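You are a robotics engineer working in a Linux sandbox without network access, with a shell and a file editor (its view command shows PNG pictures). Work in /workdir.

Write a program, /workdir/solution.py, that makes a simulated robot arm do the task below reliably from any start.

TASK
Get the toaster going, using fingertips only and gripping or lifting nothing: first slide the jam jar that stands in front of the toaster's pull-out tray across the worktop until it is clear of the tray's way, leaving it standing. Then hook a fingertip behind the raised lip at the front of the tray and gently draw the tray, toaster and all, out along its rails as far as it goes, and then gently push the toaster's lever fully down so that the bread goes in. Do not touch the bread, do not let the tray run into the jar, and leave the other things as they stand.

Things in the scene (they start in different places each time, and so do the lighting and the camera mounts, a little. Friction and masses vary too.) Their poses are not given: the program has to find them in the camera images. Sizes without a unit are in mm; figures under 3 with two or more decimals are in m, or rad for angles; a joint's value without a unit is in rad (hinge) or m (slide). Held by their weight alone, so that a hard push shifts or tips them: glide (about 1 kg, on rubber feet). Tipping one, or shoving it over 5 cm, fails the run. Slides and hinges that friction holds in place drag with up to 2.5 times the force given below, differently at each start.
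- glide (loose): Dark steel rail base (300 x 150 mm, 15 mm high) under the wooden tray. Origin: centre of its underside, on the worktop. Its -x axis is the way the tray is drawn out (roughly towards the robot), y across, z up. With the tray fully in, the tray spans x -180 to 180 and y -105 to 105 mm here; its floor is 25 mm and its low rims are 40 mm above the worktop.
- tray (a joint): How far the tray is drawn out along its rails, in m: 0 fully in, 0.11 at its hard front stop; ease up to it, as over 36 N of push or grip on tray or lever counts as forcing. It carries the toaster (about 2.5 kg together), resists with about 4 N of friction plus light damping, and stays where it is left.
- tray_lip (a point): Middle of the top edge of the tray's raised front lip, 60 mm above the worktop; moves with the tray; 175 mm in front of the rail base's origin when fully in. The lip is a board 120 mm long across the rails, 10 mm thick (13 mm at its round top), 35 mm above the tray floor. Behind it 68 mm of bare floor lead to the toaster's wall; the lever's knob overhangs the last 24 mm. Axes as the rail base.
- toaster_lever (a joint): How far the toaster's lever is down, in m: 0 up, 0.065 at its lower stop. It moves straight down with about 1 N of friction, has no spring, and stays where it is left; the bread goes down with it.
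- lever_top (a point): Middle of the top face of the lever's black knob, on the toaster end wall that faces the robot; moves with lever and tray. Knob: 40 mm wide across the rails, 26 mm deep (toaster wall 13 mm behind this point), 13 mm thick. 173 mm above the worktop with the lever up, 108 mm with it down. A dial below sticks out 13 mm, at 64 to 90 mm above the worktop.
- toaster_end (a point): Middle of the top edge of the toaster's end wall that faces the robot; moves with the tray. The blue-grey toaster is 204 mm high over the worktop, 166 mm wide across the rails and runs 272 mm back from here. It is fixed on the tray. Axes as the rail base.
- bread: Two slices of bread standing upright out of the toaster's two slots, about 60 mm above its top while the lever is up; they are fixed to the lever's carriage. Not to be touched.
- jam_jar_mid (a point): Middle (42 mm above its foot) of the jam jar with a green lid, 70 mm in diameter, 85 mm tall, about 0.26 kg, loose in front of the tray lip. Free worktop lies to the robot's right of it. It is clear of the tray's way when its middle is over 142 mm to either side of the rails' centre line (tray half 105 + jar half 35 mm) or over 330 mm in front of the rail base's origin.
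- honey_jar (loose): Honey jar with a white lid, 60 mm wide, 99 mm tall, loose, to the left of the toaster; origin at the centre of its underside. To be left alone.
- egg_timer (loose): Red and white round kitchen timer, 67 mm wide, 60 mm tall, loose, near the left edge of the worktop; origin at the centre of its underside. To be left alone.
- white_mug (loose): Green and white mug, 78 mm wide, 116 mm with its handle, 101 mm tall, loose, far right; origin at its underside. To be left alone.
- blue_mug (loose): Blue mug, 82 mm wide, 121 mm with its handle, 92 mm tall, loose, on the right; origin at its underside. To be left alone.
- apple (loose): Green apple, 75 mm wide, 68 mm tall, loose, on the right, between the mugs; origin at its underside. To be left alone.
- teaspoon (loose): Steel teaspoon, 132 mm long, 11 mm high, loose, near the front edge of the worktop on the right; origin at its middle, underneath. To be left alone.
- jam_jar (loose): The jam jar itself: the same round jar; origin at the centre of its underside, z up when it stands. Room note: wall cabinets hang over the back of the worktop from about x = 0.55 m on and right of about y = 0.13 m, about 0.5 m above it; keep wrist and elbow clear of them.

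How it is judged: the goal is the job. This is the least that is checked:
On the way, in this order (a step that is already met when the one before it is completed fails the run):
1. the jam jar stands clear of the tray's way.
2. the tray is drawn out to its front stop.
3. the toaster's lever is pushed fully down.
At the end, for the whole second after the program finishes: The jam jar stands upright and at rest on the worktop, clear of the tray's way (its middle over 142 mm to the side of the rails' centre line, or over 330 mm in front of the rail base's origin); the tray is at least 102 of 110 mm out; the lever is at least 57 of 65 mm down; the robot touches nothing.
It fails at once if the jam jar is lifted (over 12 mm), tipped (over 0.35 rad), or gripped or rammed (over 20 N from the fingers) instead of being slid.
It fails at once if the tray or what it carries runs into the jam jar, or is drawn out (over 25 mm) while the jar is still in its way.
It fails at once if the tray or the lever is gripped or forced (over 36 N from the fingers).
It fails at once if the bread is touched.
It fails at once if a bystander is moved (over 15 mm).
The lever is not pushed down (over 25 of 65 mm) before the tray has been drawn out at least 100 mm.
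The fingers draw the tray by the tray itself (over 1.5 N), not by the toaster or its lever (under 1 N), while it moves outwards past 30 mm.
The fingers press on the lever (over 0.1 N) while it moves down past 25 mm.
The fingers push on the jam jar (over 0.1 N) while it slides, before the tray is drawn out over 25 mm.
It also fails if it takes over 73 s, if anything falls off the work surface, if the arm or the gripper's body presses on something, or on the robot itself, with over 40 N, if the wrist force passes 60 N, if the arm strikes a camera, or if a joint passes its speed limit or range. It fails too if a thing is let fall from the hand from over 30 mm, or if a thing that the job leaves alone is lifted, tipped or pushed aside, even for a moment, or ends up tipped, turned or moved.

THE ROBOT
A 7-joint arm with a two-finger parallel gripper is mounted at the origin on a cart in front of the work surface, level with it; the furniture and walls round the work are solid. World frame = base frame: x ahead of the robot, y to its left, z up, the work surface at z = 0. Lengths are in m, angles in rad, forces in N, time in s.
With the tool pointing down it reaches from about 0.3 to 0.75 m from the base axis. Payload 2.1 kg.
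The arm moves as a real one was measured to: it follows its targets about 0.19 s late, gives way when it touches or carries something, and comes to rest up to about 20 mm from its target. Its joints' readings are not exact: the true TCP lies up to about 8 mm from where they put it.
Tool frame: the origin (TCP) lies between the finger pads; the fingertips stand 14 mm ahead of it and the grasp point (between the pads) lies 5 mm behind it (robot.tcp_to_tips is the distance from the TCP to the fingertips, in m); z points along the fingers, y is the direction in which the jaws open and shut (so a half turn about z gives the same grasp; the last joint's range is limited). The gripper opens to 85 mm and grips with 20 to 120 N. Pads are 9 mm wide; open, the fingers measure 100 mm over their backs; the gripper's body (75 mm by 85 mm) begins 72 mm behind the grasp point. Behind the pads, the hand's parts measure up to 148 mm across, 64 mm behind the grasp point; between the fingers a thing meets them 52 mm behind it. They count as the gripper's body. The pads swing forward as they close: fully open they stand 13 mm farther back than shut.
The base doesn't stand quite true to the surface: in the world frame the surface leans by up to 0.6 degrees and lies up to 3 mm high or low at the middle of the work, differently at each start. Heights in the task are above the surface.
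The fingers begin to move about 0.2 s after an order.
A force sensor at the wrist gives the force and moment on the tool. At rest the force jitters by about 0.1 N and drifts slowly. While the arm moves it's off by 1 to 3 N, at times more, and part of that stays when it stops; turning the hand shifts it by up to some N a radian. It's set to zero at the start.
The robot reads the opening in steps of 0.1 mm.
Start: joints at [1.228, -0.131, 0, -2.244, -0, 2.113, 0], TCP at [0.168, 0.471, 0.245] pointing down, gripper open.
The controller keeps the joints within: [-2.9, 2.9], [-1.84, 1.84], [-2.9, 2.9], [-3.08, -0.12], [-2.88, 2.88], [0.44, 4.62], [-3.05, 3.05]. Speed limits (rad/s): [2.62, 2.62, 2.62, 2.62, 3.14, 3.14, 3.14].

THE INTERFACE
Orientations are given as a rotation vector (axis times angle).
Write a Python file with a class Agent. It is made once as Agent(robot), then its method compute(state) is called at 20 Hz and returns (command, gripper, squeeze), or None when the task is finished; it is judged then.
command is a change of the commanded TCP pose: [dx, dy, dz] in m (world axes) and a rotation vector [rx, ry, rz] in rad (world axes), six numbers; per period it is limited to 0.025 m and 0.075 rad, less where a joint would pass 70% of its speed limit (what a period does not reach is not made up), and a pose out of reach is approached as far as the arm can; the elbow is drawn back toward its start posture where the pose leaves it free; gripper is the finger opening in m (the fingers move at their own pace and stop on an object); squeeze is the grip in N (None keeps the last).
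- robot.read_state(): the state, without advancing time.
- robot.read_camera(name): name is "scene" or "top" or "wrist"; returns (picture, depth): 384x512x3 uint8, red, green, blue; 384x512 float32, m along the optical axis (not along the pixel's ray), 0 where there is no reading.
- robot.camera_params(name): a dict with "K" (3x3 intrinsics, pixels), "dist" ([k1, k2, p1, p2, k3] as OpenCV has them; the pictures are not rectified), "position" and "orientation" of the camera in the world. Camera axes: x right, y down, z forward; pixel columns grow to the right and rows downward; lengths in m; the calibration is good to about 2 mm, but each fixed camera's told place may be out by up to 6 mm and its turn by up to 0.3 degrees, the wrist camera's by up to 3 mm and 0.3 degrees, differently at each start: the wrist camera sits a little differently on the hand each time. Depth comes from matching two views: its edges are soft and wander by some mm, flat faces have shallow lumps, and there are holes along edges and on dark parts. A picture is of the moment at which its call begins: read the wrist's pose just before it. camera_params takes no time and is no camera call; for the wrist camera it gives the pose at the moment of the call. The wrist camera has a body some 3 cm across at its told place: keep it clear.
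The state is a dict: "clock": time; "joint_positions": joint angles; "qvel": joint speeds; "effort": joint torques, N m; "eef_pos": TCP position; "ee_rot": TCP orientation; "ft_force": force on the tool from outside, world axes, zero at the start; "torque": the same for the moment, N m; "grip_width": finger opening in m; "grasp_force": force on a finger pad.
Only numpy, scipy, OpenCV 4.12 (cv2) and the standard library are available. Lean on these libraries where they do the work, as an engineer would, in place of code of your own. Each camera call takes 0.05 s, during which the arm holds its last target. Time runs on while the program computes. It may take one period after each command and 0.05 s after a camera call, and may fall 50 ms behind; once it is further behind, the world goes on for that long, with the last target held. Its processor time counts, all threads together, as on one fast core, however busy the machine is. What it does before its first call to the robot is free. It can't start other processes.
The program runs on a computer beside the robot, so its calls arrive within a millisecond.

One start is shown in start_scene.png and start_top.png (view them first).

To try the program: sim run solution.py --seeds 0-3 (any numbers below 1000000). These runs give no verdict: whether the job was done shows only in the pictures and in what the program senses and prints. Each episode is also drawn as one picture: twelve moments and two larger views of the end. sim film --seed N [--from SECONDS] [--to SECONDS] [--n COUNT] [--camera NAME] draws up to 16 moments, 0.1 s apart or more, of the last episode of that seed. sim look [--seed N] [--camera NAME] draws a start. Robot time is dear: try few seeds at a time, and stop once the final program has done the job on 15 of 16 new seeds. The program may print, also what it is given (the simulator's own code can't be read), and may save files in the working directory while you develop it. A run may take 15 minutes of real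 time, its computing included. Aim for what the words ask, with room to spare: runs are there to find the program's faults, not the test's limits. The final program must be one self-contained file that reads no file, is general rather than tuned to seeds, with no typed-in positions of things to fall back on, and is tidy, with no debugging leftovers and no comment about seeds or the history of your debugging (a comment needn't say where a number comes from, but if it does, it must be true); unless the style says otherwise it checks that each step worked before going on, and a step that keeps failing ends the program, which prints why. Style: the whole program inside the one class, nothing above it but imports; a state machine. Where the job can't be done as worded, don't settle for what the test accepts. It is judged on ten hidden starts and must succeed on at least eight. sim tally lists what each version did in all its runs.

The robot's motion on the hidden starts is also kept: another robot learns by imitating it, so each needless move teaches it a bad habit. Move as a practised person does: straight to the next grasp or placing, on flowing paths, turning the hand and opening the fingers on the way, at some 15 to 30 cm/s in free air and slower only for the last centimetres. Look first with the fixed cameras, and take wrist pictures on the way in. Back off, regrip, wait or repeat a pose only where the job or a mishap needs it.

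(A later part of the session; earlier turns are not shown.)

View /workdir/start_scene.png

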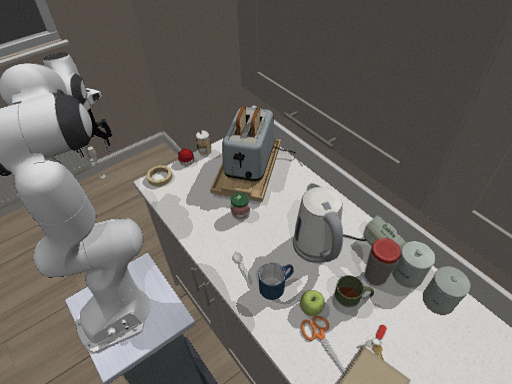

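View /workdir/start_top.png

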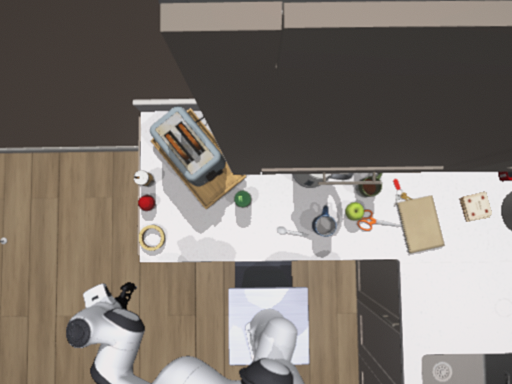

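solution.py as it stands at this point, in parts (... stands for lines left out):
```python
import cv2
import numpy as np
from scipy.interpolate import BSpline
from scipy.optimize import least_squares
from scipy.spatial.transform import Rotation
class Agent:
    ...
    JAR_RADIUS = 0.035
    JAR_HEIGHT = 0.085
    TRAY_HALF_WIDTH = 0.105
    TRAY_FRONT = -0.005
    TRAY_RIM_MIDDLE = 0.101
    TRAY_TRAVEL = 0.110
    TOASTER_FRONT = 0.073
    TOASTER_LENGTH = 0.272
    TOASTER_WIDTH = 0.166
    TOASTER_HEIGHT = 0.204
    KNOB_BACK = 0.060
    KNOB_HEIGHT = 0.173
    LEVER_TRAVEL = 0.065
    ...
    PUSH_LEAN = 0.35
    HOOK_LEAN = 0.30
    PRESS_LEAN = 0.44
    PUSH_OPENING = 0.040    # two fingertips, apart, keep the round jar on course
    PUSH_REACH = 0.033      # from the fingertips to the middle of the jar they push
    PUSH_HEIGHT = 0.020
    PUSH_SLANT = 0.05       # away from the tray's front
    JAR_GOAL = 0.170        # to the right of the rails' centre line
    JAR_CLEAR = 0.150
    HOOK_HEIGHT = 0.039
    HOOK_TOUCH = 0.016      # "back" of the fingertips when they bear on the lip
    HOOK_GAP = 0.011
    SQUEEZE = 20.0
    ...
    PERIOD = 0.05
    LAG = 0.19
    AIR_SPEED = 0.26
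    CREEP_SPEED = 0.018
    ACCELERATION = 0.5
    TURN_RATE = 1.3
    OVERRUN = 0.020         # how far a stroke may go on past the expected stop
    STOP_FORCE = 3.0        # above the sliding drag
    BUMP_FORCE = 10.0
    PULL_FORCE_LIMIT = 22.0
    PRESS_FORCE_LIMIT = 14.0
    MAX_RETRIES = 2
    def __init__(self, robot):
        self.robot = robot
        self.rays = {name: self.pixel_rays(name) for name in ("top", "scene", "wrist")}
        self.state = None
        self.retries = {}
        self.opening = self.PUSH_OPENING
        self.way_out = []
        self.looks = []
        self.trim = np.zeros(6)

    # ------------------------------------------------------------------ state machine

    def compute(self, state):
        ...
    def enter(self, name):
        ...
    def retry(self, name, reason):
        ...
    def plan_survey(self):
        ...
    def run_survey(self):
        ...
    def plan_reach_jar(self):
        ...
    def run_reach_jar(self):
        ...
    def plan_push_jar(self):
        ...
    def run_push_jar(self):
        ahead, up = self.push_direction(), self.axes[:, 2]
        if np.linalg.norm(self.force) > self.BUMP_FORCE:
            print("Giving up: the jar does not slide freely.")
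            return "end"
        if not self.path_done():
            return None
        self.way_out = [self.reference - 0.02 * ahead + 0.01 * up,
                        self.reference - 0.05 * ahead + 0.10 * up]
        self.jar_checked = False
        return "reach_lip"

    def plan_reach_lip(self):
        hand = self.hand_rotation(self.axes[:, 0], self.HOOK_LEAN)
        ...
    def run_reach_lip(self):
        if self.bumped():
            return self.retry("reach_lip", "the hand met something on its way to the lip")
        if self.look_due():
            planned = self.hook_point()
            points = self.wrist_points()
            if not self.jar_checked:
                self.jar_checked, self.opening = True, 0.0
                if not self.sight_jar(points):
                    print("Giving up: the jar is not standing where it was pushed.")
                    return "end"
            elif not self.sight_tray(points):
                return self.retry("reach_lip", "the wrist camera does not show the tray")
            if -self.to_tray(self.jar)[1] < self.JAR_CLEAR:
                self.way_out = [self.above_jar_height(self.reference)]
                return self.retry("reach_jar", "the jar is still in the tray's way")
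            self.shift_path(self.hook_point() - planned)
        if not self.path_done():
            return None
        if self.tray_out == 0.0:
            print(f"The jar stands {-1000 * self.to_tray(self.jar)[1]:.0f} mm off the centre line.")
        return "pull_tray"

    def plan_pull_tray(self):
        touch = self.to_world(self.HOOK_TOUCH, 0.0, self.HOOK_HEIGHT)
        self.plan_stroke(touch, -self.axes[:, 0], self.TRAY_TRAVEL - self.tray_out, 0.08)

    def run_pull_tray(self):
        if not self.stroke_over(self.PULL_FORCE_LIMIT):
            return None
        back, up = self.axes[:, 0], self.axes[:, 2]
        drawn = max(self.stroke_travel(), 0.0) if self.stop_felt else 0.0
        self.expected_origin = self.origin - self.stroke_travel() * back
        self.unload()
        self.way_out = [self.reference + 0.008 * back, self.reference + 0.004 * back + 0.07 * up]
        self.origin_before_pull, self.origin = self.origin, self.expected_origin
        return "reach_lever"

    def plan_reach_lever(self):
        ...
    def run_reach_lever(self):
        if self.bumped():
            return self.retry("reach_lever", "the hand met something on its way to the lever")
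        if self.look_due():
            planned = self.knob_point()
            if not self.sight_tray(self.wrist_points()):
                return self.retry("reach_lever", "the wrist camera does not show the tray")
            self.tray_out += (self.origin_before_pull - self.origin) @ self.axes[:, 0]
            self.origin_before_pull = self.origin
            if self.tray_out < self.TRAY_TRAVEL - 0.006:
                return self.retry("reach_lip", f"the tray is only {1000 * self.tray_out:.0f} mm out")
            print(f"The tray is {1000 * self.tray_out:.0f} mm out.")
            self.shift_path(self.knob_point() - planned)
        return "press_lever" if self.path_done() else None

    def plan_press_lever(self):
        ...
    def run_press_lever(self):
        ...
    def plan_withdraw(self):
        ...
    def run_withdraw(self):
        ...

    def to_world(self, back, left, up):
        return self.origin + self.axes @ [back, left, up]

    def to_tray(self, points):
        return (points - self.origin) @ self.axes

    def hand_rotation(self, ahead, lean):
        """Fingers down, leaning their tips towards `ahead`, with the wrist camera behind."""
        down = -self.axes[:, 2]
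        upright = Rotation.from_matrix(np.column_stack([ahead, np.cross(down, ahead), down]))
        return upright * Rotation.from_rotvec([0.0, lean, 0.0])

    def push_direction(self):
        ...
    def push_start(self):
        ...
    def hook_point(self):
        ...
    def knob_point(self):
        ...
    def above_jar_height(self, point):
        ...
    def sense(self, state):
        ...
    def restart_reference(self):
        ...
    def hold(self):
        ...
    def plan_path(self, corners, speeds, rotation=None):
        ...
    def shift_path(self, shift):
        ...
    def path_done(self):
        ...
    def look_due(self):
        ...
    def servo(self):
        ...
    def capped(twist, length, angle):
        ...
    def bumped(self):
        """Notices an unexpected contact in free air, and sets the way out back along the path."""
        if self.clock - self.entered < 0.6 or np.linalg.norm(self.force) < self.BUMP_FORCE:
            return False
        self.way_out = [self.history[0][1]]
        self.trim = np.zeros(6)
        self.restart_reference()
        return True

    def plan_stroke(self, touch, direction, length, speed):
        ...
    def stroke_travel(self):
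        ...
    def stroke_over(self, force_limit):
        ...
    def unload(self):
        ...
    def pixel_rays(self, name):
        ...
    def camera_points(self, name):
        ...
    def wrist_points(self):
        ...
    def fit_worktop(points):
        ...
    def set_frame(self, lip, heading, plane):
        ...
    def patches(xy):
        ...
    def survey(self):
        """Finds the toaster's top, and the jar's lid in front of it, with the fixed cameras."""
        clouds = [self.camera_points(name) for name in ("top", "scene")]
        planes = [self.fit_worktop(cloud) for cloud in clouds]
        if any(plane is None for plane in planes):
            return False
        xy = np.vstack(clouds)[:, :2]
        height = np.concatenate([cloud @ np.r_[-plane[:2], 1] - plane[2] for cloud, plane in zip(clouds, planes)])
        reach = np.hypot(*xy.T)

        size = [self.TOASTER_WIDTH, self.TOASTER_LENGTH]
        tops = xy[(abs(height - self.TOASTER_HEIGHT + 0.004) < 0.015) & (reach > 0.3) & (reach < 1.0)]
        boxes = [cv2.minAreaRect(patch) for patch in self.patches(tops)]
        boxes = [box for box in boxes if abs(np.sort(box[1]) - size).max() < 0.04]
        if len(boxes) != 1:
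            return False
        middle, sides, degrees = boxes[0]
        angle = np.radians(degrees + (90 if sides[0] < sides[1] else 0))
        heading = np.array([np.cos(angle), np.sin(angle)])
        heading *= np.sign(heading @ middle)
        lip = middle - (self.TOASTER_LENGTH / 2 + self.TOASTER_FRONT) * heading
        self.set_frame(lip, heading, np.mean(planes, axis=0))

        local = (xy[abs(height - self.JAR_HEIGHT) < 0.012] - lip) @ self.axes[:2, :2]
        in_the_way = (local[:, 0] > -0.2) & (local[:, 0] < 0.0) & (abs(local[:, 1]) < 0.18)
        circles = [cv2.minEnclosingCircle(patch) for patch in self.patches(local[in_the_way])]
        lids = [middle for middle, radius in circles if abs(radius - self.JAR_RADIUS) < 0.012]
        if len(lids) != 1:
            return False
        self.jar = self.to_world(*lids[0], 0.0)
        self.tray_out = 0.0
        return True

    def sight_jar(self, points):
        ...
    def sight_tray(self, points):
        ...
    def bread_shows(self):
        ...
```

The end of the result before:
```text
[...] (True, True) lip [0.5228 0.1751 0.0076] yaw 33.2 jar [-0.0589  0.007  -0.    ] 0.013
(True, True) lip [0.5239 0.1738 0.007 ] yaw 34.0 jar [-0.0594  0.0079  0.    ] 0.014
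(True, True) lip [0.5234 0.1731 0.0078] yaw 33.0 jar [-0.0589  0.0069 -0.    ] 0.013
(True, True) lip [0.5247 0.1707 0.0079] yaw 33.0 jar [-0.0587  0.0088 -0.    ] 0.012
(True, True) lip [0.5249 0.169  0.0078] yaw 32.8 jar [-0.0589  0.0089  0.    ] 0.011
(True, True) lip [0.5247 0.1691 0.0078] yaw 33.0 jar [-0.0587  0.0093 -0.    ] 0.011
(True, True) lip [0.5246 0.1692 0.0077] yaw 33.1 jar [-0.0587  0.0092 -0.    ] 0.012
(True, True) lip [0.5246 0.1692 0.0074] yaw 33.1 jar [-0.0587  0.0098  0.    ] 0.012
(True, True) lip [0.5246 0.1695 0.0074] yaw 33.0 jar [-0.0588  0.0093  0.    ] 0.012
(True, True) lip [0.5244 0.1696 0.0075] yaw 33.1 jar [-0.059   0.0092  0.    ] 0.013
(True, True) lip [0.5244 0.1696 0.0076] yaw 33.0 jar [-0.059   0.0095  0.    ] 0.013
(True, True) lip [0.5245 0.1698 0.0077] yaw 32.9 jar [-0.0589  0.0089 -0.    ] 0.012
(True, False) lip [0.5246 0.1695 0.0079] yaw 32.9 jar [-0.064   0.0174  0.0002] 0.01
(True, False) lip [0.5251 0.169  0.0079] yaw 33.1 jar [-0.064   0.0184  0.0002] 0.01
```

```bash
cd /workdir; python3 - <<'E'
s=open('solution.py').read()
def rep(a,b):
    global s
    assert s.count(a)==1,a
    s=s.replace(a,b)
rep('''        if not self.path_done():
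            return None
        if self.tray_out == 0.0:
            print(f"The jar stands {-1000 * self.to_tray(self.jar)[1]:.0f} mm off the centre line.")
        return "pull_tray"

    def plan_pull_tray(self):
''','''        if not self.path_done():
            return None
        print(f"The jar stands {-1000 * self.to_tray(self.jar)[1]:.0f} mm off the centre line.")
        return "pull_tray"

    def plan_pull_tray(self):
        if self.origin_when_in is None:
            self.origin_when_in = self.origin
''')
rep('self.TRAY_TRAVEL - self.tray_out, 0.08','self.TRAY_TRAVEL - self.tray_out(), 0.08')
rep('''        drawn = max(self.stroke_travel(), 0.0) if self.stop_felt else 0.0
        self.expected_origin = self.origin - self.stroke_travel() * back
''','''        self.origin = self.origin - self.stroke_travel() * back
''')
rep('''        self.origin_before_pull, self.origin = self.origin, self.expected_origin
''','')
rep('''            self.tray_out += (self.origin_before_pull - self.origin) @ self.axes[:, 0]
            self.origin_before_pull = self.origin
            if self.tray_out < self.TRAY_TRAVEL - 0.006:
                return self.retry("reach_lip", f"the tray is only {1000 * self.tray_out:.0f} mm out")
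            print(f"The tray is {1000 * self.tray_out:.0f} mm out.")
''','''            if self.tray_out() < self.TRAY_TRAVEL - 0.006:
                return self.retry("reach_lip", f"the tray is only {1000 * self.tray_out():.0f} mm out")
            print(f"The tray is {1000 * self.tray_out():.0f} mm out.")
''')
rep('''        self.tray_out = 0.0
''','')
rep('''        self.trim = np.zeros(6)

    # ---''','''        self.trim = np.zeros(6)
        self.origin_when_in = None

    # ---''')
rep('''    def hand_rotation(''','''    def tray_out(self):
        return self.to_tray(self.origin_when_in)[0]

    def hand_rotation(''')
open('solution.py','w').write(s)
E
cat > dev/dbg.py <<'E'
import sys,pickle,os,numpy as np
ns={};exec(open('/workdir/solution.py').read(),ns)
class Agent(ns['Agent']):
    def __init__(s,r):
        super().__init__(r);s.log=[]
    def sight_tray(s,P):
        o=s.origin.copy();r=super().sight_tray(P);print('  tray %.2f'%s.clock,r,(1e3*(s.origin-o)@s.axes).round(1),'yaw %.1f'%np.degrees(np.arctan2(s.axes[1,0],s.axes[0,0])),s.origin.round(3));return r
    def sight_jar(s,P):
        o=s.jar.copy();r=super().sight_jar(P);print('  jar %.2f'%s.clock,r,(1e3*(s.jar-o)@s.axes).round(1),(1e3*s.to_tray(s.jar)).round(1));return r
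    def compute(s,st):
        r=super().compute(st)
        if hasattr(s,'axes'):
            s.log.append(dict(t=s.clock,state=s.state,tip=s.to_tray(s.tip),wtip=s.tip,ref=s.to_tray(s.reference),cor=s.correction[:3]@s.axes,rc=s.correction[3:].copy(),F=s.force@s.axes,q=st['joint_positions'],qv=st['qvel'],w=st['grip_width'],cmd=None if r is None else r[0],re=(s.rotation*s.reference_rotation.inv()).magnitude()))
        if r is None:
            k=0
            while os.path.exists(f'/workdir/dev/l{k}.pkl'):k+=1
            pickle.dump(s.log,open(f'/workdir/dev/l{k}.pkl','wb'));print('log',k)
        return r
E
cat > dev/pl.py <<'E'
import pickle,sys,numpy as np
np.set_printoptions(suppress=True,linewidth=200)
L=pickle.load(open(f'dev/l{sys.argv[1]}.pkl','rb'));n=int(sys.argv[2]) if len(sys.argv)>2 else 2
f=lambda v,k=1e3,p=0:' '.join(f'{x*k:6.{p}f}' for x in v)
for i in range(1,len(L),n):
    l=L[i]
    if len(sys.argv)>3 and not any(x in l['state'] for x in sys.argv[3:]):continue
    v=np.linalg.norm(l['wtip']-L[i-1]['wtip'])/(l['t']-L[i-1]['t'])
    print('%5.2f %-11s'%(l['t'],l['state']),'tip',f(l['tip'],p=1),'| ref',f(l['ref']),'| cor',f(l['cor']),'| F',f(l['F'],1,1),'| v %3.0f w %2.0f re %2.0f qv %.1f'%(v*1e3,l['w']*1e3,np.degrees(l['re']),abs(l['qv']).max()))
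E
sim run dev/dbg.py --seeds 0; python3 dev/pl.py 0
```

```text
seed 0: ran (20.85 s, 0.05 s of it while the program computed)
  peaks (forces smoothed over 0.04 s; joint_speed as a share of its limit): {'wrist_N': 15.75, 'joint_speed': 0.62}
  printed:
      tray 1.90 True [12.5 -0.   0. ] yaw 33.1 [0.526 0.17  0.008]
      jar 1.90 True [ 6.4 -1.9 -0.3] [-58.4  12.6  -0. ]
      tray 2.40 False [0. 0. 0.] yaw 33.1 [0.526 0.17  0.007]
      jar 2.40 True [-0.2 -1.5 -0.5] [-58.6  11.2   0. ]
      jar 5.95 True [ 1.6 -0.  -0.3] [ -66.1 -170.    -0. ]
      tray 7.00 True [-0.6  1.8 -0. ] yaw 33.2 [0.525 0.171 0.007]
    The jar stands 172 mm off the centre line.
      tray 11.10 True [-1.2  0.1  0. ] yaw 32.9 [0.437 0.113 0.007]
    The tray is 105 mm out.
    Trying again: the press ended 67 mm down, off the stop.
      tray 14.85 True [-0.1 -0.3 -0. ] yaw 33.1 [0.437 0.113 0.007]
    The tray is 105 mm out.
    The lever is at its stop, 67 mm down.
    The bread is in.
    log 0
seed 0 drawn, picture: /workdir/pics/film_10_0.png
1 run
 0.20 reach_jar   tip -122.6  449.2  219.8 | ref   -122    446    219 | cor      0      0      0 | F   -0.1    0.1   -0.1 | v   0 w 85 re  1 qv 0.0
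 0.30 reach_jar   tip -122.6  449.2  219.8 | ref   -120    441    217 | cor     -0      0      0 | F   -0.0    0.1    0.0 | v   0 w 85 re  3 qv 0.0
 0.40 reach_jar   tip -122.7  448.9  219.4 | ref   -118    430    213 | cor      1     -3     -1 | F   -0.3    0.5    0.4 | v   8 w 79 re  6 qv 0.1
 0.50 reach_jar   tip -122.8  446.0  217.5 | ref   -114    415    208 | cor      3     -6     -1 | F   -0.5    1.0    0.3 | v  49 w 64 re  9 qv 0.3
 0.60 reach_jar   tip -119.7  437.2  212.9 | ref   -110    396    201 | cor      3    -10     -1 | F   -1.1    1.4    0.0 | v 123 w 50 re 12 qv 0.5
 0.70 reach_jar   tip -112.9  422.1  206.1 | ref   -104    374    193 | cor      1    -13      1 | F   -1.0    1.6    0.1 | v 197 w 40 re 15 qv 0.6
 0.80 reach_jar   tip -105.0  400.8  198.3 | ref    -99    351    184 | cor     -2    -13      2 | F   -0.1    1.3   -1.0 | v 253 w 40 re 17 qv 0.8
 0.90 reach_jar   tip  -98.6  375.5  190.5 | ref    -93    328    175 | cor     -5    -12      3 | F   -0.6   -0.3   -0.7 | v 276 w 40 re 17 qv 1.0
 1.00 reach_jar   tip  -94.9  349.8  183.2 | ref    -88    306    166 | cor     -6    -10      2 | F    0.9   -0.4   -1.1 | v 264 w 40 re 17 qv 1.1
 1.10 reach_jar   tip  -92.9  326.2  176.3 | ref    -82    283    157 | cor     -4     -9      1 | F    0.2   -0.7   -0.4 | v 242 w 40 re 17 qv 1.2
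 1.20 reach_jar   tip  -90.6  304.2  169.0 | ref    -77    261    148 | cor     -1     -9     -1 | F    1.6   -0.1   -0.4 | v 231 w 40 re 17 qv 1.2
 1.30 reach_jar   tip  -86.7  282.6  160.7 | ref    -72    238    139 | cor      1     -9     -2 | F   -1.6    0.4   -0.4 | v 237 w 40 re 17 qv 1.2
 1.40 reach_jar   tip  -82.0  259.9  152.5 | ref    -67    216    129 | cor      4     -9     -5 | F    1.0    1.1   -0.6 | v 248 w 40 re 16 qv 1.2
 1.50 reach_jar   tip  -76.4  236.8  143.9 | ref    -62    194    118 | cor      5     -8     -7 | F    1.2    0.0    0.2 | v 254 w 40 re 16 qv 1.2
 1.60 reach_jar   tip  -70.3  214.3  133.8 | ref    -57    172    107 | cor      6     -7     -9 | F    0.8    0.0    0.8 | v 253 w 40 re 16 qv 1.2
 1.70 reach_jar   tip  -64.9  192.9  121.7 | ref    -53    151     95 | cor      7     -7    -10 | F    0.2   -0.8    0.3 | v 253 w 40 re 16 qv 1.3
 1.80 reach_jar   tip  -61.7  172.0  107.4 | ref    -49    133     84 | cor     10     -8     -8 | F   -0.5    0.1   -0.4 | v 256 w 40 re 15 qv 1.3
 1.90 reach_jar   tip  -71.1  151.0   94.6 | ref    -59    120     74 | cor     13     -8     -7 | F   -0.1   -2.1   -0.2 | v 246 w 40 re 15 qv 1.2
 2.05 reach_jar   tip  -65.5  125.0   78.3 | ref    -57    113     64 | cor     15     -7     -7 | F    1.2   -2.6   -0.2 | v 177 w 40 re 12 qv 0.8
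 2.15 reach_jar   tip  -60.5  115.0   70.9 | ref    -55    105     53 | cor     15     -7     -9 | F   -0.3   -0.8   -0.4 | v 124 w 40 re 12 qv 1.0
 2.25 reach_jar   tip  -55.5  108.7   63.5 | ref    -54     97     42 | cor     12     -3     -7 | F    0.2   -1.7    1.6 | v 107 w 40 re 10 qv 1.1
 2.35 reach_jar   tip  -53.1  103.3   53.8 | ref    -54     90     34 | cor     11     -4     -8 | F    0.1   -1.4   -0.4 | v 117 w 40 re  7 qv 0.9
 2.50 reach_jar   tip  -54.0   94.6   37.9 | ref    -55     82     29 | cor     11     -6     -7 | F   -0.8   -1.2   -0.8 | v 125 w 40 re  2 qv 0.6
 2.60 reach_jar   tip  -54.9   89.0   28.8 | ref    -55     76     25 | cor     12     -8     -5 | F   -1.2   -1.5   -0.6 | v 101 w 40 re  1 qv 0.3
 2.70 reach_jar   tip  -54.9   82.5   22.9 | ref    -56     70     22 | cor     12     -6     -1 | F   -0.5   -0.5   -1.1 | v  85 w 40 re  1 qv 0.1
 2.80 reach_jar   tip  -54.0   74.7   20.1 | ref    -56     64     21 | cor     11     -5      0 | F   -0.0   -1.7   -1.0 | v  84 w 40 re  2 qv 0.1
 2.90 reach_jar   tip  -53.4   67.1   19.8 | ref    -56     59     20 | cor      9     -4      0 | F   -0.6   -2.2    0.2 | v  72 w 40 re  3 qv 0.1
 3.00 push_jar    tip  -52.7   61.3   20.3 | ref    -56     54     20 | cor      7     -3     -1 | F   -1.2   -2.0    0.4 | v  54 w 40 re  3 qv 0.1
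 3.10 push_jar    tip  -52.0   57.1   20.7 | ref    -57     49     20 | cor      5     -3     -1 | F    0.3   -1.3    0.2 | v  40 w 40 re  3 qv 0.1
 3.20 push_jar    tip  -51.5   53.5   20.9 | ref    -57     44     20 | cor      3     -3     -2 | F   -0.8   -1.5    0.2 | v  36 w 40 re  3 qv 0.1
 3.30 push_jar    tip  -52.2   49.6   20.2 | ref    -57     39     20 | cor      1     -4     -2 | F   -0.6   -1.3    0.1 | v  44 w 40 re  3 qv 0.1
 3.40 push_jar    tip  -54.2   44.7   18.8 | ref    -58     32     20 | cor      1     -4     -0 | F   -1.3   -1.1    0.6 | v  57 w 40 re  3 qv 0.1
 3.50 push_jar    tip  -56.0   39.3   17.6 | ref    -58     23     20 | cor      1     -5      1 | F   -0.5   -0.1    0.4 | v  59 w 40 re  3 qv 0.1
 3.60 push_jar    tip  -57.0   32.8   17.2 | ref    -58     13     20 | cor      1     -5      2 | F   -0.9   -0.2   -0.8 | v  68 w 40 re  2 qv 0.2
 3.70 push_jar    tip  -57.3   24.6   17.6 | ref    -59      3     20 | cor      1     -6      3 | F   -0.8   -0.8   -0.1 | v  87 w 40 re  2 qv 0.2
 3.80 push_jar    tip  -57.8   14.5   18.2 | ref    -59     -6     20 | cor      1     -7      4 | F   -0.5   -1.3    0.2 | v 105 w 40 re  2 qv 0.3
 3.90 push_jar    tip  -58.6    3.3   18.9 | ref    -60    -16     20 | cor      1     -6      4 | F   -0.5   -1.4   -1.2 | v 114 w 40 re  2 qv 0.3
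 4.00 push_jar    tip  -59.6   -7.7   19.6 | ref    -60    -26     20 | cor      1     -5      4 | F   -0.9   -0.1   -0.3 | v 109 w 40 re  2 qv 0.2
 4.10 push_jar    tip  -60.6  -17.5   20.2 | ref    -61    -35     20 | cor      2     -4      3 | F   -0.5   -1.6   -0.3 | v  95 w 40 re  1 qv 0.2
 4.20 push_jar    tip  -61.6  -25.8   20.7 | ref    -61    -45     20 | cor      2     -5      3 | F   -0.3   -1.6    0.2 | v  81 w 40 re  1 qv 0.2
 4.30 push_jar    tip  -62.5  -33.5   21.2 | ref    -62    -55     20 | cor      3     -6      2 | F   -0.3   -1.2   -0.3 | v  78 w 40 re  1 qv 0.2
 4.40 push_jar    tip  -63.6  -41.8   21.8 | ref    -62    -64     20 | cor      4     -8      1 | F   -0.9    0.0   -0.4 | v  86 w 40 re  1 qv 0.2
 4.50 push_jar    tip  -65.1  -51.2   22.1 | ref    -63    -74     20 | cor      6    -10     -0 | F   -0.5   -0.8   -0.6 | v  99 w 40 re  1 qv 0.2
 4.60 push_jar    tip  -66.4  -62.0   22.0 | ref    -63    -84     20 | cor      8    -10     -1 | F   -0.3   -0.7   -0.1 | v 111 w 40 re  1 qv 0.2
 4.70 push_jar    tip  -66.5  -73.4   21.9 | ref    -64    -93     20 | cor     10     -9     -2 | F   -1.5   -1.4    0.7 | v 115 w 40 re  1 qv 0.2
 4.80 push_jar    tip  -65.4  -84.4   21.8 | ref    -64   -103     20 | cor     10     -8     -2 | F   -1.3   -0.9    0.1 | v 108 w 40 re  0 qv 0.2
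 4.90 push_jar    tip  -64.0  -94.1   21.5 | ref    -65   -112     20 | cor      9     -8     -3 | F   -0.5   -1.3    1.3 | v  95 w 40 re  0 qv 0.2
 5.00 push_jar    tip  -63.2 -102.8   21.1 | ref    -65   -120     20 | cor      8     -8     -3 | F   -0.4   -1.2    1.0 | v  86 w 40 re  0 qv 0.2
 5.10 push_jar    tip  -63.2 -111.2   20.5 | ref    -65   -126     20 | cor      7     -9     -3 | F   -1.1    0.0    0.3 | v  84 w 40 re  0 qv 0.2
 5.20 push_jar    tip  -64.1 -119.6   20.0 | ref    -66   -131     20 | cor      7     -9     -3 | F   -1.0   -1.4    0.7 | v  84 w 40 re  0 qv 0.2
 5.30 push_jar    tip  -65.3 -127.4   19.8 | ref    -66   -134     20 | cor      7     -8     -2 | F   -0.1   -1.4    0.7 | v  76 w 40 re  0 qv 0.1
 5.40 push_jar    tip  -66.2 -133.4   19.9 | ref    -66   -136     20 | cor      8     -6     -2 | F   -0.6   -0.5    0.1 | v  56 w 40 re  0 qv 0.1
 5.50 push_jar    tip  -66.7 -137.1   19.9 | ref    -66   -137     20 | cor      8     -5     -2 | F   -1.1   -1.3    0.8 | v  30 w 40 re  0 qv 0.1
 5.60 reach_lip   tip  -66.4 -138.1   19.8 | ref    -66   -134     22 | cor      8     -4     -2 | F   -1.1   -1.0    0.9 | v   7 w 40 re  1 qv 0.0
 5.70 reach_lip   tip  -66.2 -138.2   19.6 | ref    -66   -128     27 | cor      8     -4     -2 | F   -1.1   -0.7    0.7 | v   1 w 40 re  3 qv 0.0
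 5.80 reach_lip   tip  -65.8 -137.9   19.6 | ref    -65   -120     36 | cor      8     -2     -0 | F   -1.0   -1.6    0.4 | v   9 w 40 re  5 qv 0.2
 5.90 reach_lip   tip  -63.2 -135.7   20.0 | ref    -65   -112     51 | cor      6      4      4 | F   -1.4   -2.9    0.4 | v  45 w 40 re  8 qv 0.3
 6.05 reach_lip   tip  -55.6 -125.4   28.0 | ref    -64   -104     71 | cor      0      8     13 | F    0.0   -1.4   -0.4 | v 116 w 40 re  9 qv 0.4
 6.15 reach_lip   tip  -51.1 -115.7   40.1 | ref    -63    -97     88 | cor     -7     10     23 | F   -0.1   -0.8   -0.0 | v 169 w 40 re 12 qv 0.6
 6.25 reach_lip   tip  -48.4 -106.1   59.1 | ref    -60    -88    102 | cor    -16      9     27 | F   -1.2   -0.9   -0.6 | v 233 w 34 re 13 qv 1.1
 6.35 reach_lip   tip  -47.9  -96.7   84.9 | ref    -54    -77    112 | cor    -22      8     25 | F   -0.6   -1.2    1.0 | v 286 w 19 re 13 qv 1.4
 6.45 reach_lip   tip  -51.6  -88.3  111.4 | ref    -45    -63    119 | cor    -22      8     14 | F    0.3   -0.7    1.0 | v 271 w  4 re 13 qv 1.4
 6.55 reach_lip   tip  -58.1  -79.7  129.9 | ref    -34    -47    122 | cor    -16     10      4 | F   -2.9   -1.8    1.6 | v 194 w  0 re 13 qv 1.3
 6.65 reach_lip   tip  -62.9  -67.8  136.7 | ref    -24    -34    122 | cor     -6     13     -2 | F   -0.9   -2.9    1.2 | v 142 w  0 re 14 qv 1.1
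 6.75 reach_lip   tip  -57.1  -50.0  135.4 | ref    -14    -23    117 | cor      5     14     -6 | F   -1.6   -1.8    0.7 | v 212 w  0 re 13 qv 1.1
 6.85 reach_lip   tip  -44.3  -28.9  130.0 | ref     -5    -14    108 | cor     16     10     -8 | F    0.7   -1.6    2.1 | v 261 w  0 re 13 qv 1.2
 6.95 reach_lip   tip  -28.9  -10.6  121.9 | ref      4     -8     95 | cor     22     -0     -9 | F   -0.9    0.5    1.3 | v 248 w  0 re 13 qv 1.5
 7.10 reach_lip   tip   -1.8    0.7  104.9 | ref     11     -6     82 | cor     17     -6    -11 | F    1.4    0.3    1.7 | v 217 w  0 re 10 qv 1.8
 7.20 reach_lip   tip   11.0   -0.7   92.1 | ref     15     -3     73 | cor     13     -6    -13 | F    0.9    0.0    0.8 | v 174 w  0 re 11 qv 1.6
 7.30 reach_lip   tip   17.5   -3.4   78.1 | ref     18     -2     66 | cor      9     -4     -7 | F    0.7   -1.0   -0.2 | v 153 w  0 re 10 qv 1.8
 7.40 reach_lip   tip   18.6   -4.4   64.1 | ref     20     -1     59 | cor      9     -2     -1 | F    0.6   -0.4    0.8 | v 136 w  0 re  8 qv 1.6
 7.50 reach_lip   tip   17.4   -3.5   54.4 | ref     22     -0     54 | cor     11     -1      4 | F    0.2   -0.3   -0.5 | v  83 w  0 re  6 qv 1.2
 7.60 reach_lip   tip   18.7   -2.4   51.9 | ref     24     -0     49 | cor     12     -0      6 | F    0.2   -0.5   -1.0 | v  27 w  0 re  3 qv 0.8
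 7.70 reach_lip   tip   23.3   -1.6   54.0 | ref     25     -0     44 | cor     10     -0      2 | F    0.4   -0.1   -0.3 | v  56 w  0 re  0 qv 0.5
 7.80 reach_lip   tip   27.2   -0.4   55.1 | ref     26     -0     41 | cor      8     -0     -4 | F    1.1   -0.1    0.9 | v  35 w  0 re  1 qv 0.2
 7.90 reach_lip   tip   27.4    1.6   51.5 | ref     27     -0     40 | cor      8     -2     -7 | F    1.0    0.3    1.4 | v  55 w  0 re  2 qv 0.1
 8.00 pull_tray   tip   25.9    2.8   44.2 | ref     26      0     39 | cor      9     -4     -7 | F   -0.4    0.0    0.5 | v  79 w  0 re  2 qv 0.2
 8.10 pull_tray   tip   24.8    2.4   36.5 | ref     22      0     39 | cor     11     -4     -2 | F    0.4   -0.0    0.2 | v  75 w  0 re  2 qv 0.2
 8.20 pull_tray   tip   24.5    1.1   31.5 | ref     18      0     39 | cor     11     -4      3 | F    0.0    0.1   -0.3 | v  43 w  0 re  2 qv 0.1
 8.30 pull_tray   tip   24.4   -0.7   30.8 | ref     14      0     39 | cor      8     -3      7 | F    0.1   -0.6    0.3 | v  19 w  0 re  2 qv 0.0
 8.40 pull_tray   tip   25.0   -2.1   32.3 | ref      9      0     39 | cor      3     -2      9 | F   -0.1   -0.4    0.5 | v  22 w  0 re  2 qv 0.1
 8.50 pull_tray   tip   25.4   -2.5   35.0 | ref      2     -0     39 | cor     -4     -0      9 | F    1.1   -0.5    0.3 | v  28 w  0 re  1 qv 0.2
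 8.60 pull_tray   tip   21.1   -1.1   37.2 | ref     -6      0     39 | cor     -9     -1      9 | F    1.0   -1.1   -0.2 | v  63 w  0 re  1 qv 0.3
 8.70 pull_tray   tip   16.8   -0.3   39.9 | ref    -13      0     39 | cor    -16     -1      7 | F   10.0   -1.9   -4.8 | v  41 w  0 re  1 qv 0.4
 8.80 pull_tray   tip   13.4    0.1   42.1 | ref    -21      0     39 | cor    -26     -1      5 | F   12.7   -1.6   -4.7 | v  44 w  0 re  2 qv 0.5
 8.90 pull_tray   tip    5.9    0.2   42.8 | ref    -29      0     39 | cor    -34     -1      3 | F   12.7   -1.9   -3.5 | v  87 w  0 re  2 qv 0.6
 9.00 pull_tray   tip   -6.0    0.2   42.7 | ref    -37      0     39 | cor    -38     -1      1 | F   11.9   -1.4   -0.4 | v 128 w  0 re  3 qv 0.8
 9.10 pull_tray   tip  -20.4    0.2   42.7 | ref    -45      0     39 | cor    -38     -1     -0 | F   11.0   -0.7   -0.8 | v 149 w  0 re  3 qv 0.7
 9.20 pull_tray   tip  -34.9    0.2   42.7 | ref    -52      0     39 | cor    -36     -2     -2 | F   10.3   -1.4   -0.4 | v 141 w  0 re  2 qv 0.5
 9.30 pull_tray   tip  -46.9    0.2   42.6 | ref    -60      0     39 | cor    -32     -2     -3 | F    9.7   -0.7   -0.1 | v 112 w  0 re  2 qv 0.3
 9.40 pull_tray   tip  -55.7    0.1   42.5 | ref    -68      0     39 | cor    -31     -2     -4 | F    9.1    0.7    1.9 | v  79 w -0 re  2 qv 0.2
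 9.50 pull_tray   tip  -61.7    0.0   42.4 | ref    -74      0     39 | cor    -31     -2     -6 | F   10.2    1.0    2.2 | v  55 w -0 re  1 qv 0.2
 9.60 pull_tray   tip  -66.5    0.0   42.3 | ref    -79      0     39 | cor    -33     -2     -7 | F   10.8    0.4    4.2 | v  46 w -0 re  1 qv 0.3
 9.70 pull_tray   tip  -71.2    0.1   42.3 | ref    -83      0     39 | cor    -35     -2     -8 | F   10.8    0.6    3.9 | v  48 w -0 re  1 qv 0.4
 9.80 pull_tray   tip  -76.3    0.1   42.2 | ref    -86      0     39 | cor    -36     -2    -10 | F   10.7    0.5    4.9 | v  52 w -0 re  1 qv 0.4
 9.90 pull_tray   tip  -81.4    0.2   42.2 | ref    -88      0     39 | cor    -36     -2    -11 | F   10.0    0.6    5.0 | v  50 w -0 re  1 qv 0.3
10.00 pull_tray   tip  -85.8    0.1   42.1 | ref    -89      0     39 | cor    -35     -2    -12 | F   10.0    0.5    5.0 | v  42 w -0 re  1 qv 0.2
10.10 pull_tray   tip  -87.7    0.1   42.1 | ref    -91      0     39 | cor    -35     -2    -13 | F   13.2    0.0    3.9 | v   5 w -0 re  1 qv 0.1
10.20 pull_tray   tip  -87.6    0.1   42.2 | ref    -93      0     39 | cor    -37     -2    -15 | F   12.8    0.2    4.2 | v   1 w -0 re  1 qv 0.1
10.30 reach_lever tip   15.9    0.1   42.1 | ref     18      0     43 | cor    -30     -2    -14 | F   15.3   -0.2    3.2 | v   2 w -0 re  0 qv 0.1
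10.40 reach_lever tip   16.0    0.1   42.3 | ref     21      0     49 | cor    -19     -2    -10 | F   13.9   -0.4    3.3 | v   6 w -0 re  0 qv 0.2
10.50 reach_lever tip   16.5   -0.1   42.7 | ref     22      0     61 | cor     -8     -2     -7 | F    8.8    0.5    1.6 | v   7 w -0 re  1 qv 0.1
10.60 reach_lever tip   17.0   -0.2   43.1 | ref     22      0     77 | cor      2     -1     -0 | F    4.0    0.7    0.0 | v   7 w -0 re  1 qv 0.1
10.70 reach_lever tip   17.4   -0.5   45.1 | ref     21      0     97 | cor      6     -1     11 | F    0.0   -0.6   -0.1 | v  30 w  0 re  2 qv 0.2
10.80 reach_lever tip   21.5   -1.9   54.6 | ref     20      0    122 | cor      5      0     23 | F   -2.2   -1.1   -1.3 | v 136 w  0 re  3 qv 0.9
10.90 reach_lever tip   29.7   -2.1   76.4 | ref     18      0    147 | cor     -2      2     32 | F    1.0   -2.0   -2.1 | v 264 w  0 re  3 qv 0.9
11.00 reach_lever tip   36.0   -0.8  109.5 | ref     17      0    169 | cor    -14      1     34 | F    1.4   -0.9   -1.5 | v 358 w  0 re  3 qv 1.1
11.10 reach_lever tip   37.1    0.4  147.9 | ref     20      0    186 | cor    -21      1     26 | F    0.5   -1.7   -0.4 | v 401 w  0 re  3 qv 1.2
11.25 reach_lever tip   25.8   -0.4  199.7 | ref     24     -0    199 | cor    -20      1     14 | F    0.7   -0.1    3.3 | v 303 w  0 re  3 qv 1.0
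11.35 reach_lever tip   16.0   -0.7  216.4 | ref     30     -0    206 | cor    -15      1      3 | F   -1.4   -0.0    2.4 | v 159 w  0 re  2 qv 0.6
11.45 reach_lever tip    9.9   -0.2  220.1 | ref     38     -0    208 | cor     -8      1     -6 | F   -1.2   -0.7    0.4 | v  54 w  0 re  2 qv 0.1
11.55 reach_lever tip    9.5    2.5  216.9 | ref     47     -0    207 | cor      4      0    -10 | F   -0.9   -0.1    0.3 | v  47 w  0 re  2 qv 0.2
11.65 reach_lever tip   16.2    3.4  211.7 | ref     53     -0    203 | cor     15     -2    -10 | F   -0.6   -0.7    1.5 | v 100 w  0 re  1 qv 0.5
11.75 reach_lever tip   28.5    4.2  205.4 | ref     57     -0    199 | cor     26     -5     -7 | F   -1.1   -1.3    0.3 | v 150 w  0 re  1 qv 0.6
11.85 reach_lever tip   44.5    3.9  200.0 | ref     59     -0    194 | cor     24     -7     -4 | F   -0.9   -0.5    0.8 | v 173 w  0 re  1 qv 0.7
11.95 reach_lever tip   60.4    2.4  195.4 | ref     60     -0    189 | cor     17     -7     -3 | F    2.1   -1.6    0.1 | v 160 w  0 re  1 qv 0.6
12.05 reach_lever tip   70.3    0.0  189.7 | ref     60     -0    185 | cor      8     -6     -1 | F    1.6   -0.1   -0.4 | v 101 w  0 re  1 qv 0.4
12.15 press_lever tip   71.4   -2.7  183.3 | ref     60     -0    181 | cor      3     -3      2 | F    1.1   -1.2   -0.6 | v  69 w  0 re  1 qv 0.2
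12.25 press_lever tip   68.9   -4.2  179.9 | ref     60     -0    177 | cor      1     -1      4 | F    0.6   -0.0    0.4 | v  39 w  0 re  1 qv 0.1
12.35 press_lever tip   66.6   -3.8  178.0 | ref     60     -0    173 | cor     -1      1      4 | F    0.6   -0.2    0.4 | v  29 w  0 re  1 qv 0.1
12.45 press_lever tip   64.7   -1.9  176.1 | ref     60     -0    169 | cor     -1      1      4 | F   -0.2    0.2    0.9 | v  35 w  0 re  1 qv 0.1
12.55 press_lever tip   62.9    0.2  173.5 | ref     60     -0    164 | cor     -2     -1      3 | F    1.6   -0.3    1.7 | v  39 w  0 re  1 qv 0.2
12.65 press_lever tip   62.9    0.2  172.6 | ref     60     -0    158 | cor     -3     -1     -1 | F    1.7   -0.2    2.5 | v  11 w  0 re  0 qv 0.2
12.75 press_lever tip   62.7    0.2  171.6 | ref     60     -0    152 | cor     -4     -1     -6 | F    2.0   -0.3    3.1 | v  11 w  0 re  0 qv 0.2
12.85 press_lever tip   62.4    0.4  168.8 | ref     60     -0    146 | cor     -5     -1    -12 | F    2.3   -0.6    3.3 | v  36 w  0 re  1 qv 0.3
12.95 press_lever tip   61.4    0.6  162.1 | ref     60     -0    140 | cor     -5     -1    -15 | F    2.0   -1.5    3.7 | v  79 w -0 re  1 qv 0.4
13.05 press_lever tip   60.1    0.9  151.8 | ref     60     -0    134 | cor     -4     -2    -16 | F    2.3   -1.3    3.0 | v 109 w -0 re  1 qv 0.5
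13.15 press_lever tip   58.8    1.0  140.4 | ref     60     -0    130 | cor     -3     -2    -13 | F    3.0   -1.3    2.2 | v 115 w -0 re  1 qv 0.4
13.25 press_lever tip   56.8    1.2  129.8 | ref     60     -0    126 | cor     -1     -3     -9 | F    2.3   -0.4    1.7 | v 102 w -0 re  1 qv 0.2
13.35 press_lever tip   55.5    1.3  122.8 | ref     60     -0    122 | cor      2     -3     -5 | F    2.5   -0.6    2.1 | v  59 w -0 re  0 qv 0.1
13.45 press_lever tip   55.8    1.2  120.1 | ref     60     -0    120 | cor      3     -4     -3 | F   -0.3    0.8    2.8 | v  21 w -0 re  0 qv 0.1
13.55 press_lever tip   55.9    1.2  119.2 | ref     60     -0    118 | cor      5     -4     -3 | F   -1.0    0.7    2.4 | v   7 w -0 re  0 qv 0.0
13.65 press_lever tip   56.0    1.1  118.7 | ref     60     -0    116 | cor      6     -5     -4 | F   -1.7    0.4    2.3 | v   5 w -0 re  1 qv 0.1
13.75 press_lever tip   56.1    1.1  117.6 | ref     60     -0    114 | cor      8     -5     -4 | F   -1.6    0.2    2.6 | v  13 w -0 re  0 qv 0.1
13.85 press_lever tip   56.2    1.1  115.6 | ref     60     -0    112 | cor      9     -6     -4 | F   -2.3    0.2    2.9 | v  23 w -0 re  1 qv 0.2
13.95 press_lever tip   56.7    1.0  113.1 | ref     60     -0    110 | cor     11     -6     -3 | F   -2.8    0.6    2.7 | v  26 w -0 re  1 qv 0.2
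14.05 press_lever tip   58.0    0.8  110.8 | ref     60     -0    109 | cor     11     -6     -3 | F   -1.9    0.6    2.4 | v  26 w -0 re  1 qv 0.1
14.15 press_lever tip   59.6    0.5  109.0 | ref     60     -0    107 | cor     10     -6     -2 | F   -1.5    0.7    2.4 | v  23 w -0 re  1 qv 0.1
14.25 reach_lever tip   60.5    0.2  107.6 | ref     61      0    108 | cor     12     -5      0 | F   -8.6    1.5   11.0 | v  14 w -0 re  0 qv 0.1
14.35 reach_lever tip   60.5    0.3  107.6 | ref     60      0    113 | cor     13     -5     -0 | F   -7.9    1.4    9.5 | v   1 w -0 re  0 qv 0.0
14.45 reach_lever tip   61.3   -0.1  108.3 | ref     58      0    122 | cor     12     -5     -1 | F   -0.6   -0.0   -0.1 | v  17 w -0 re  0 qv 0.2
14.55 reach_lever tip   64.6   -1.5  111.0 | ref     54      0    135 | cor      8     -4      1 | F    0.2   -0.5   -0.0 | v  50 w  0 re  1 qv 0.5
14.65 reach_lever tip   67.7   -3.2  114.2 | ref     46      0    152 | cor      2     -1      7 | F    0.4   -0.4   -0.2 | v  45 w  0 re  1 qv 0.7
14.75 reach_lever tip   68.4   -4.3  120.8 | ref     36      0    171 | cor     -6      1     16 | F    0.5   -0.4   -0.9 | v  83 w  0 re  1 qv 0.9
14.85 reach_lever tip   65.2   -4.9  135.8 | ref     29      0    186 | cor    -15      3     24 | F    0.7    0.3   -2.0 | v 178 w  0 re  1 qv 0.9
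15.00 reach_lever tip   50.3   -4.9  173.5 | ref     26      0    197 | cor    -23      5     21 | F   -0.3   -0.9    0.2 | v 296 w  0 re  1 qv 1.0
15.10 reach_lever tip   36.9   -3.4  197.5 | ref     28      0    204 | cor    -23      6     13 | F    0.6    0.7    2.4 | v 268 w  0 re  1 qv 1.0
15.20 reach_lever tip   23.4   -0.4  214.5 | ref     33      0    207 | cor    -17      5      3 | F   -0.5   -1.1    1.8 | v 198 w  0 re  1 qv 0.7
15.30 reach_lever tip   15.5    3.0  222.1 | ref     42      0    208 | cor     -9      3     -6 | F   -1.4   -0.2    1.5 | v  87 w  0 re  1 qv 0.3
15.40 reach_lever tip   12.7    6.3  219.8 | ref     50     -0    205 | cor      2     -1     -9 | F   -1.3   -0.1    0.7 | v  50 w  0 re  1 qv 0.1
15.50 reach_lever tip   17.3    6.0  214.0 | ref     55     -0    201 | cor     14     -4    -10 | F   -1.1   -0.4    1.2 | v  91 w  0 re  1 qv 0.4
15.60 reach_lever tip   28.4    4.0  206.8 | ref     58     -0    196 | cor     25     -5     -8 | F   -0.2   -1.1    0.5 | v 146 w  0 re  1 qv 0.7
15.70 reach_lever tip   43.6    1.6  199.9 | ref     59     -0    191 | cor     26     -5     -6 | F    0.2   -0.3    0.7 | v 174 w  0 re  0 qv 0.7
15.80 reach_lever tip   59.5   -0.7  193.4 | ref     60     -0    187 | cor     19     -3     -4 | F    1.5   -0.1    0.6 | v 169 w  0 re  0 qv 0.6
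15.90 reach_lever tip   70.1   -2.3  186.0 | ref     60     -0    183 | cor     10     -2     -1 | F    2.1   -0.5    0.2 | v 116 w  0 re  1 qv 0.4
16.00 press_lever tip   72.3   -2.7  178.8 | ref     60     -0    179 | cor      4     -0      4 | F    0.6   -0.1   -0.0 | v  68 w  0 re  1 qv 0.1
16.10 press_lever tip   70.3   -2.2  175.5 | ref     60     -0    175 | cor      1      0      7 | F    0.8   -0.4    0.1 | v  32 w  0 re  2 qv 0.1
16.20 press_lever tip   67.6   -2.1  174.9 | ref     60     -0    171 | cor     -1      1      7 | F    0.3   -0.7   -0.2 | v  28 w  0 re  2 qv 0.1
16.30 press_lever tip   64.7   -1.9  174.9 | ref     60     -0    166 | cor     -2      2      5 | F    0.1   -0.8    0.5 | v  30 w  0 re  1 qv 0.1
16.40 press_lever tip   62.0   -1.4  173.6 | ref     60     -0    161 | cor     -1      2      2 | F   -0.8   -0.4    1.0 | v  32 w  0 re  1 qv 0.2
16.50 press_lever tip   59.9    0.3  170.3 | ref     60     -0    155 | cor      0      1     -0 | F    0.7   -0.5    0.5 | v  47 w  0 re  1 qv 0.2
16.60 press_lever tip   58.2    2.9  165.9 | ref     60     -0    149 | cor      2     -1     -3 | F   -0.2   -0.1    0.6 | v  55 w  0 re  1 qv 0.2
16.70 press_lever tip   57.4    4.5  160.3 | ref     60     -0    143 | cor      3     -4     -5 | F   -0.2    0.8    0.5 | v  61 w  0 re  1 qv 0.3
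16.80 press_lever tip   57.6    4.0  153.2 | ref     60     -0    137 | cor      4     -5     -6 | F    0.9   -0.2    0.6 | v  75 w  0 re  1 qv 0.4
16.90 press_lever tip   57.2    1.8  144.5 | ref     60     -0    132 | cor      5     -5     -5 | F    1.2   -1.1    0.5 | v  95 w  0 re  1 qv 0.5
17.00 press_lever tip   55.8   -0.1  135.1 | ref     60     -0    128 | cor      8     -4     -3 | F   -0.1   -0.9    0.1 | v  96 w  0 re  1 qv 0.4
17.10 press_lever tip   55.2   -0.6  127.5 | ref     60     -0    124 | cor     10     -4      0 | F    0.4   -0.7    0.5 | v  68 w  0 re  1 qv 0.2
17.20 press_lever tip   56.8    0.4  123.4 | ref     60     -0    121 | cor     11     -4      2 | F    0.0   -0.8   -0.3 | v  41 w  0 re  1 qv 0.1
17.30 press_lever tip   59.7    1.8  122.0 | ref     60     -0    119 | cor      9     -6      2 | F    0.0    0.1    0.2 | v  34 w  0 re  1 qv 0.1
17.40 press_lever tip   61.9    2.3  121.6 | ref     60     -0    117 | cor      7     -7      0 | F    0.2   -0.3    0.4 | v  19 w  0 re  1 qv 0.2
17.50 press_lever tip   62.0    1.3  120.2 | ref     60     -0    115 | cor      6     -7     -1 | F    0.1   -0.5    0.3 | v  21 w  0 re  1 qv 0.3
17.60 press_lever tip   60.6   -0.3  117.7 | ref     60     -0    113 | cor      7     -6     -1 | F    0.0   -0.1   -0.7 | v  36 w  0 re  1 qv 0.4
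17.70 press_lever tip   59.0   -1.3  114.7 | ref     60     -0    111 | cor      8     -5     -1 | F   -0.6   -0.1    0.2 | v  35 w  0 re  1 qv 0.3
17.80 press_lever tip   58.4   -1.0  112.0 | ref     60     -0    109 | cor      9     -5      0 | F    0.1   -0.3    0.7 | v  26 w  0 re  0 qv 0.2
17.90 press_lever tip   59.2    0.2  110.2 | ref     60     -0    108 | cor      9     -5      1 | F    0.6    0.2    0.0 | v  22 w  0 re  0 qv 0.1
18.00 press_lever tip   60.3    1.0  109.1 | ref     60     -0    106 | cor      8     -6      0 | F    0.4    0.2    0.5 | v  17 w  0 re  0 qv 0.1
18.10 withdraw    tip   60.9    0.9  108.1 | ref     61      1    109 | cor     12     -5     -1 | F   -3.7    0.9    6.2 | v  10 w -0 re  0 qv 0.2
18.20 withdraw    tip   60.9    0.9  108.2 | ref     60      1    113 | cor     16     -3     -0 | F   -3.8    0.8    4.7 | v   2 w -0 re  0 qv 0.1
18.30 withdraw    tip   63.0    0.8  109.3 | ref     56      1    122 | cor     14     -3     -1 | F    0.1   -1.2    0.2 | v  36 w  0 re  0 qv 0.5
18.40 withdraw    tip   67.8    0.3  112.3 | ref     48      1    132 | cor      9     -2      1 | F    0.7   -0.0    0.9 | v  58 w  0 re  0 qv 0.7
18.50 withdraw    tip   70.1   -1.6  114.8 | ref     38      0    141 | cor      0     -1      6 | F    0.3   -0.1    0.0 | v  36 w  0 re  1 qv 0.7
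18.60 withdraw    tip   67.9   -4.2  119.0 | ref     30      0    147 | cor     -9      2     13 | F    1.0    0.7   -0.5 | v  68 w  0 re  1 qv 0.8
18.70 withdraw    tip   58.4   -6.0  127.4 | ref     25      0    151 | cor    -18      6     20 | F    1.4   -1.1   -0.7 | v 148 w  0 re  1 qv 0.7
18.80 withdraw    tip   44.1   -5.9  140.6 | ref     21      0    154 | cor    -22      8     20 | F    1.3    0.6    0.9 | v 207 w  0 re  1 qv 0.9
18.90 withdraw    tip   28.8   -3.4  156.0 | ref     19      0    155 | cor    -18      9     12 | F    0.7   -0.7    0.8 | v 217 w  0 re  1 qv 0.9
19.00 withdraw    tip   16.5    0.6  168.2 | ref     17      0    156 | cor    -13      6      2 | F   -1.4   -1.2    1.3 | v 160 w  0 re  0 qv 0.7
19.10 withdraw    tip    8.3    4.6  171.8 | ref     17      0    157 | cor     -5      2     -6 | F   -1.0   -0.1    1.8 | v  88 w  0 re  1 qv 0.2
19.20 withdraw    tip    3.0    7.3  166.7 | ref     16      0    157 | cor      3     -2     -7 | F   -1.1    0.5    1.1 | v  77 w  0 re  1 qv 0.1
19.30 withdraw    tip    3.3    7.5  160.5 | ref     15     -0    158 | cor      8     -5     -5 | F   -0.9    0.4    0.4 | v  65 w  0 re  1 qv 0.3
19.40 withdraw    tip    5.5    5.8  154.3 | ref     15     -0    158 | cor     10     -7     -1 | F   -0.5   -0.4   -1.2 | v  66 w  0 re  1 qv 0.3
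19.50 withdraw    tip    9.4    2.7  151.4 | ref     15     -0    158 | cor     11     -7      2 | F    0.3   -0.4   -0.2 | v  58 w  0 re  1 qv 0.2
```

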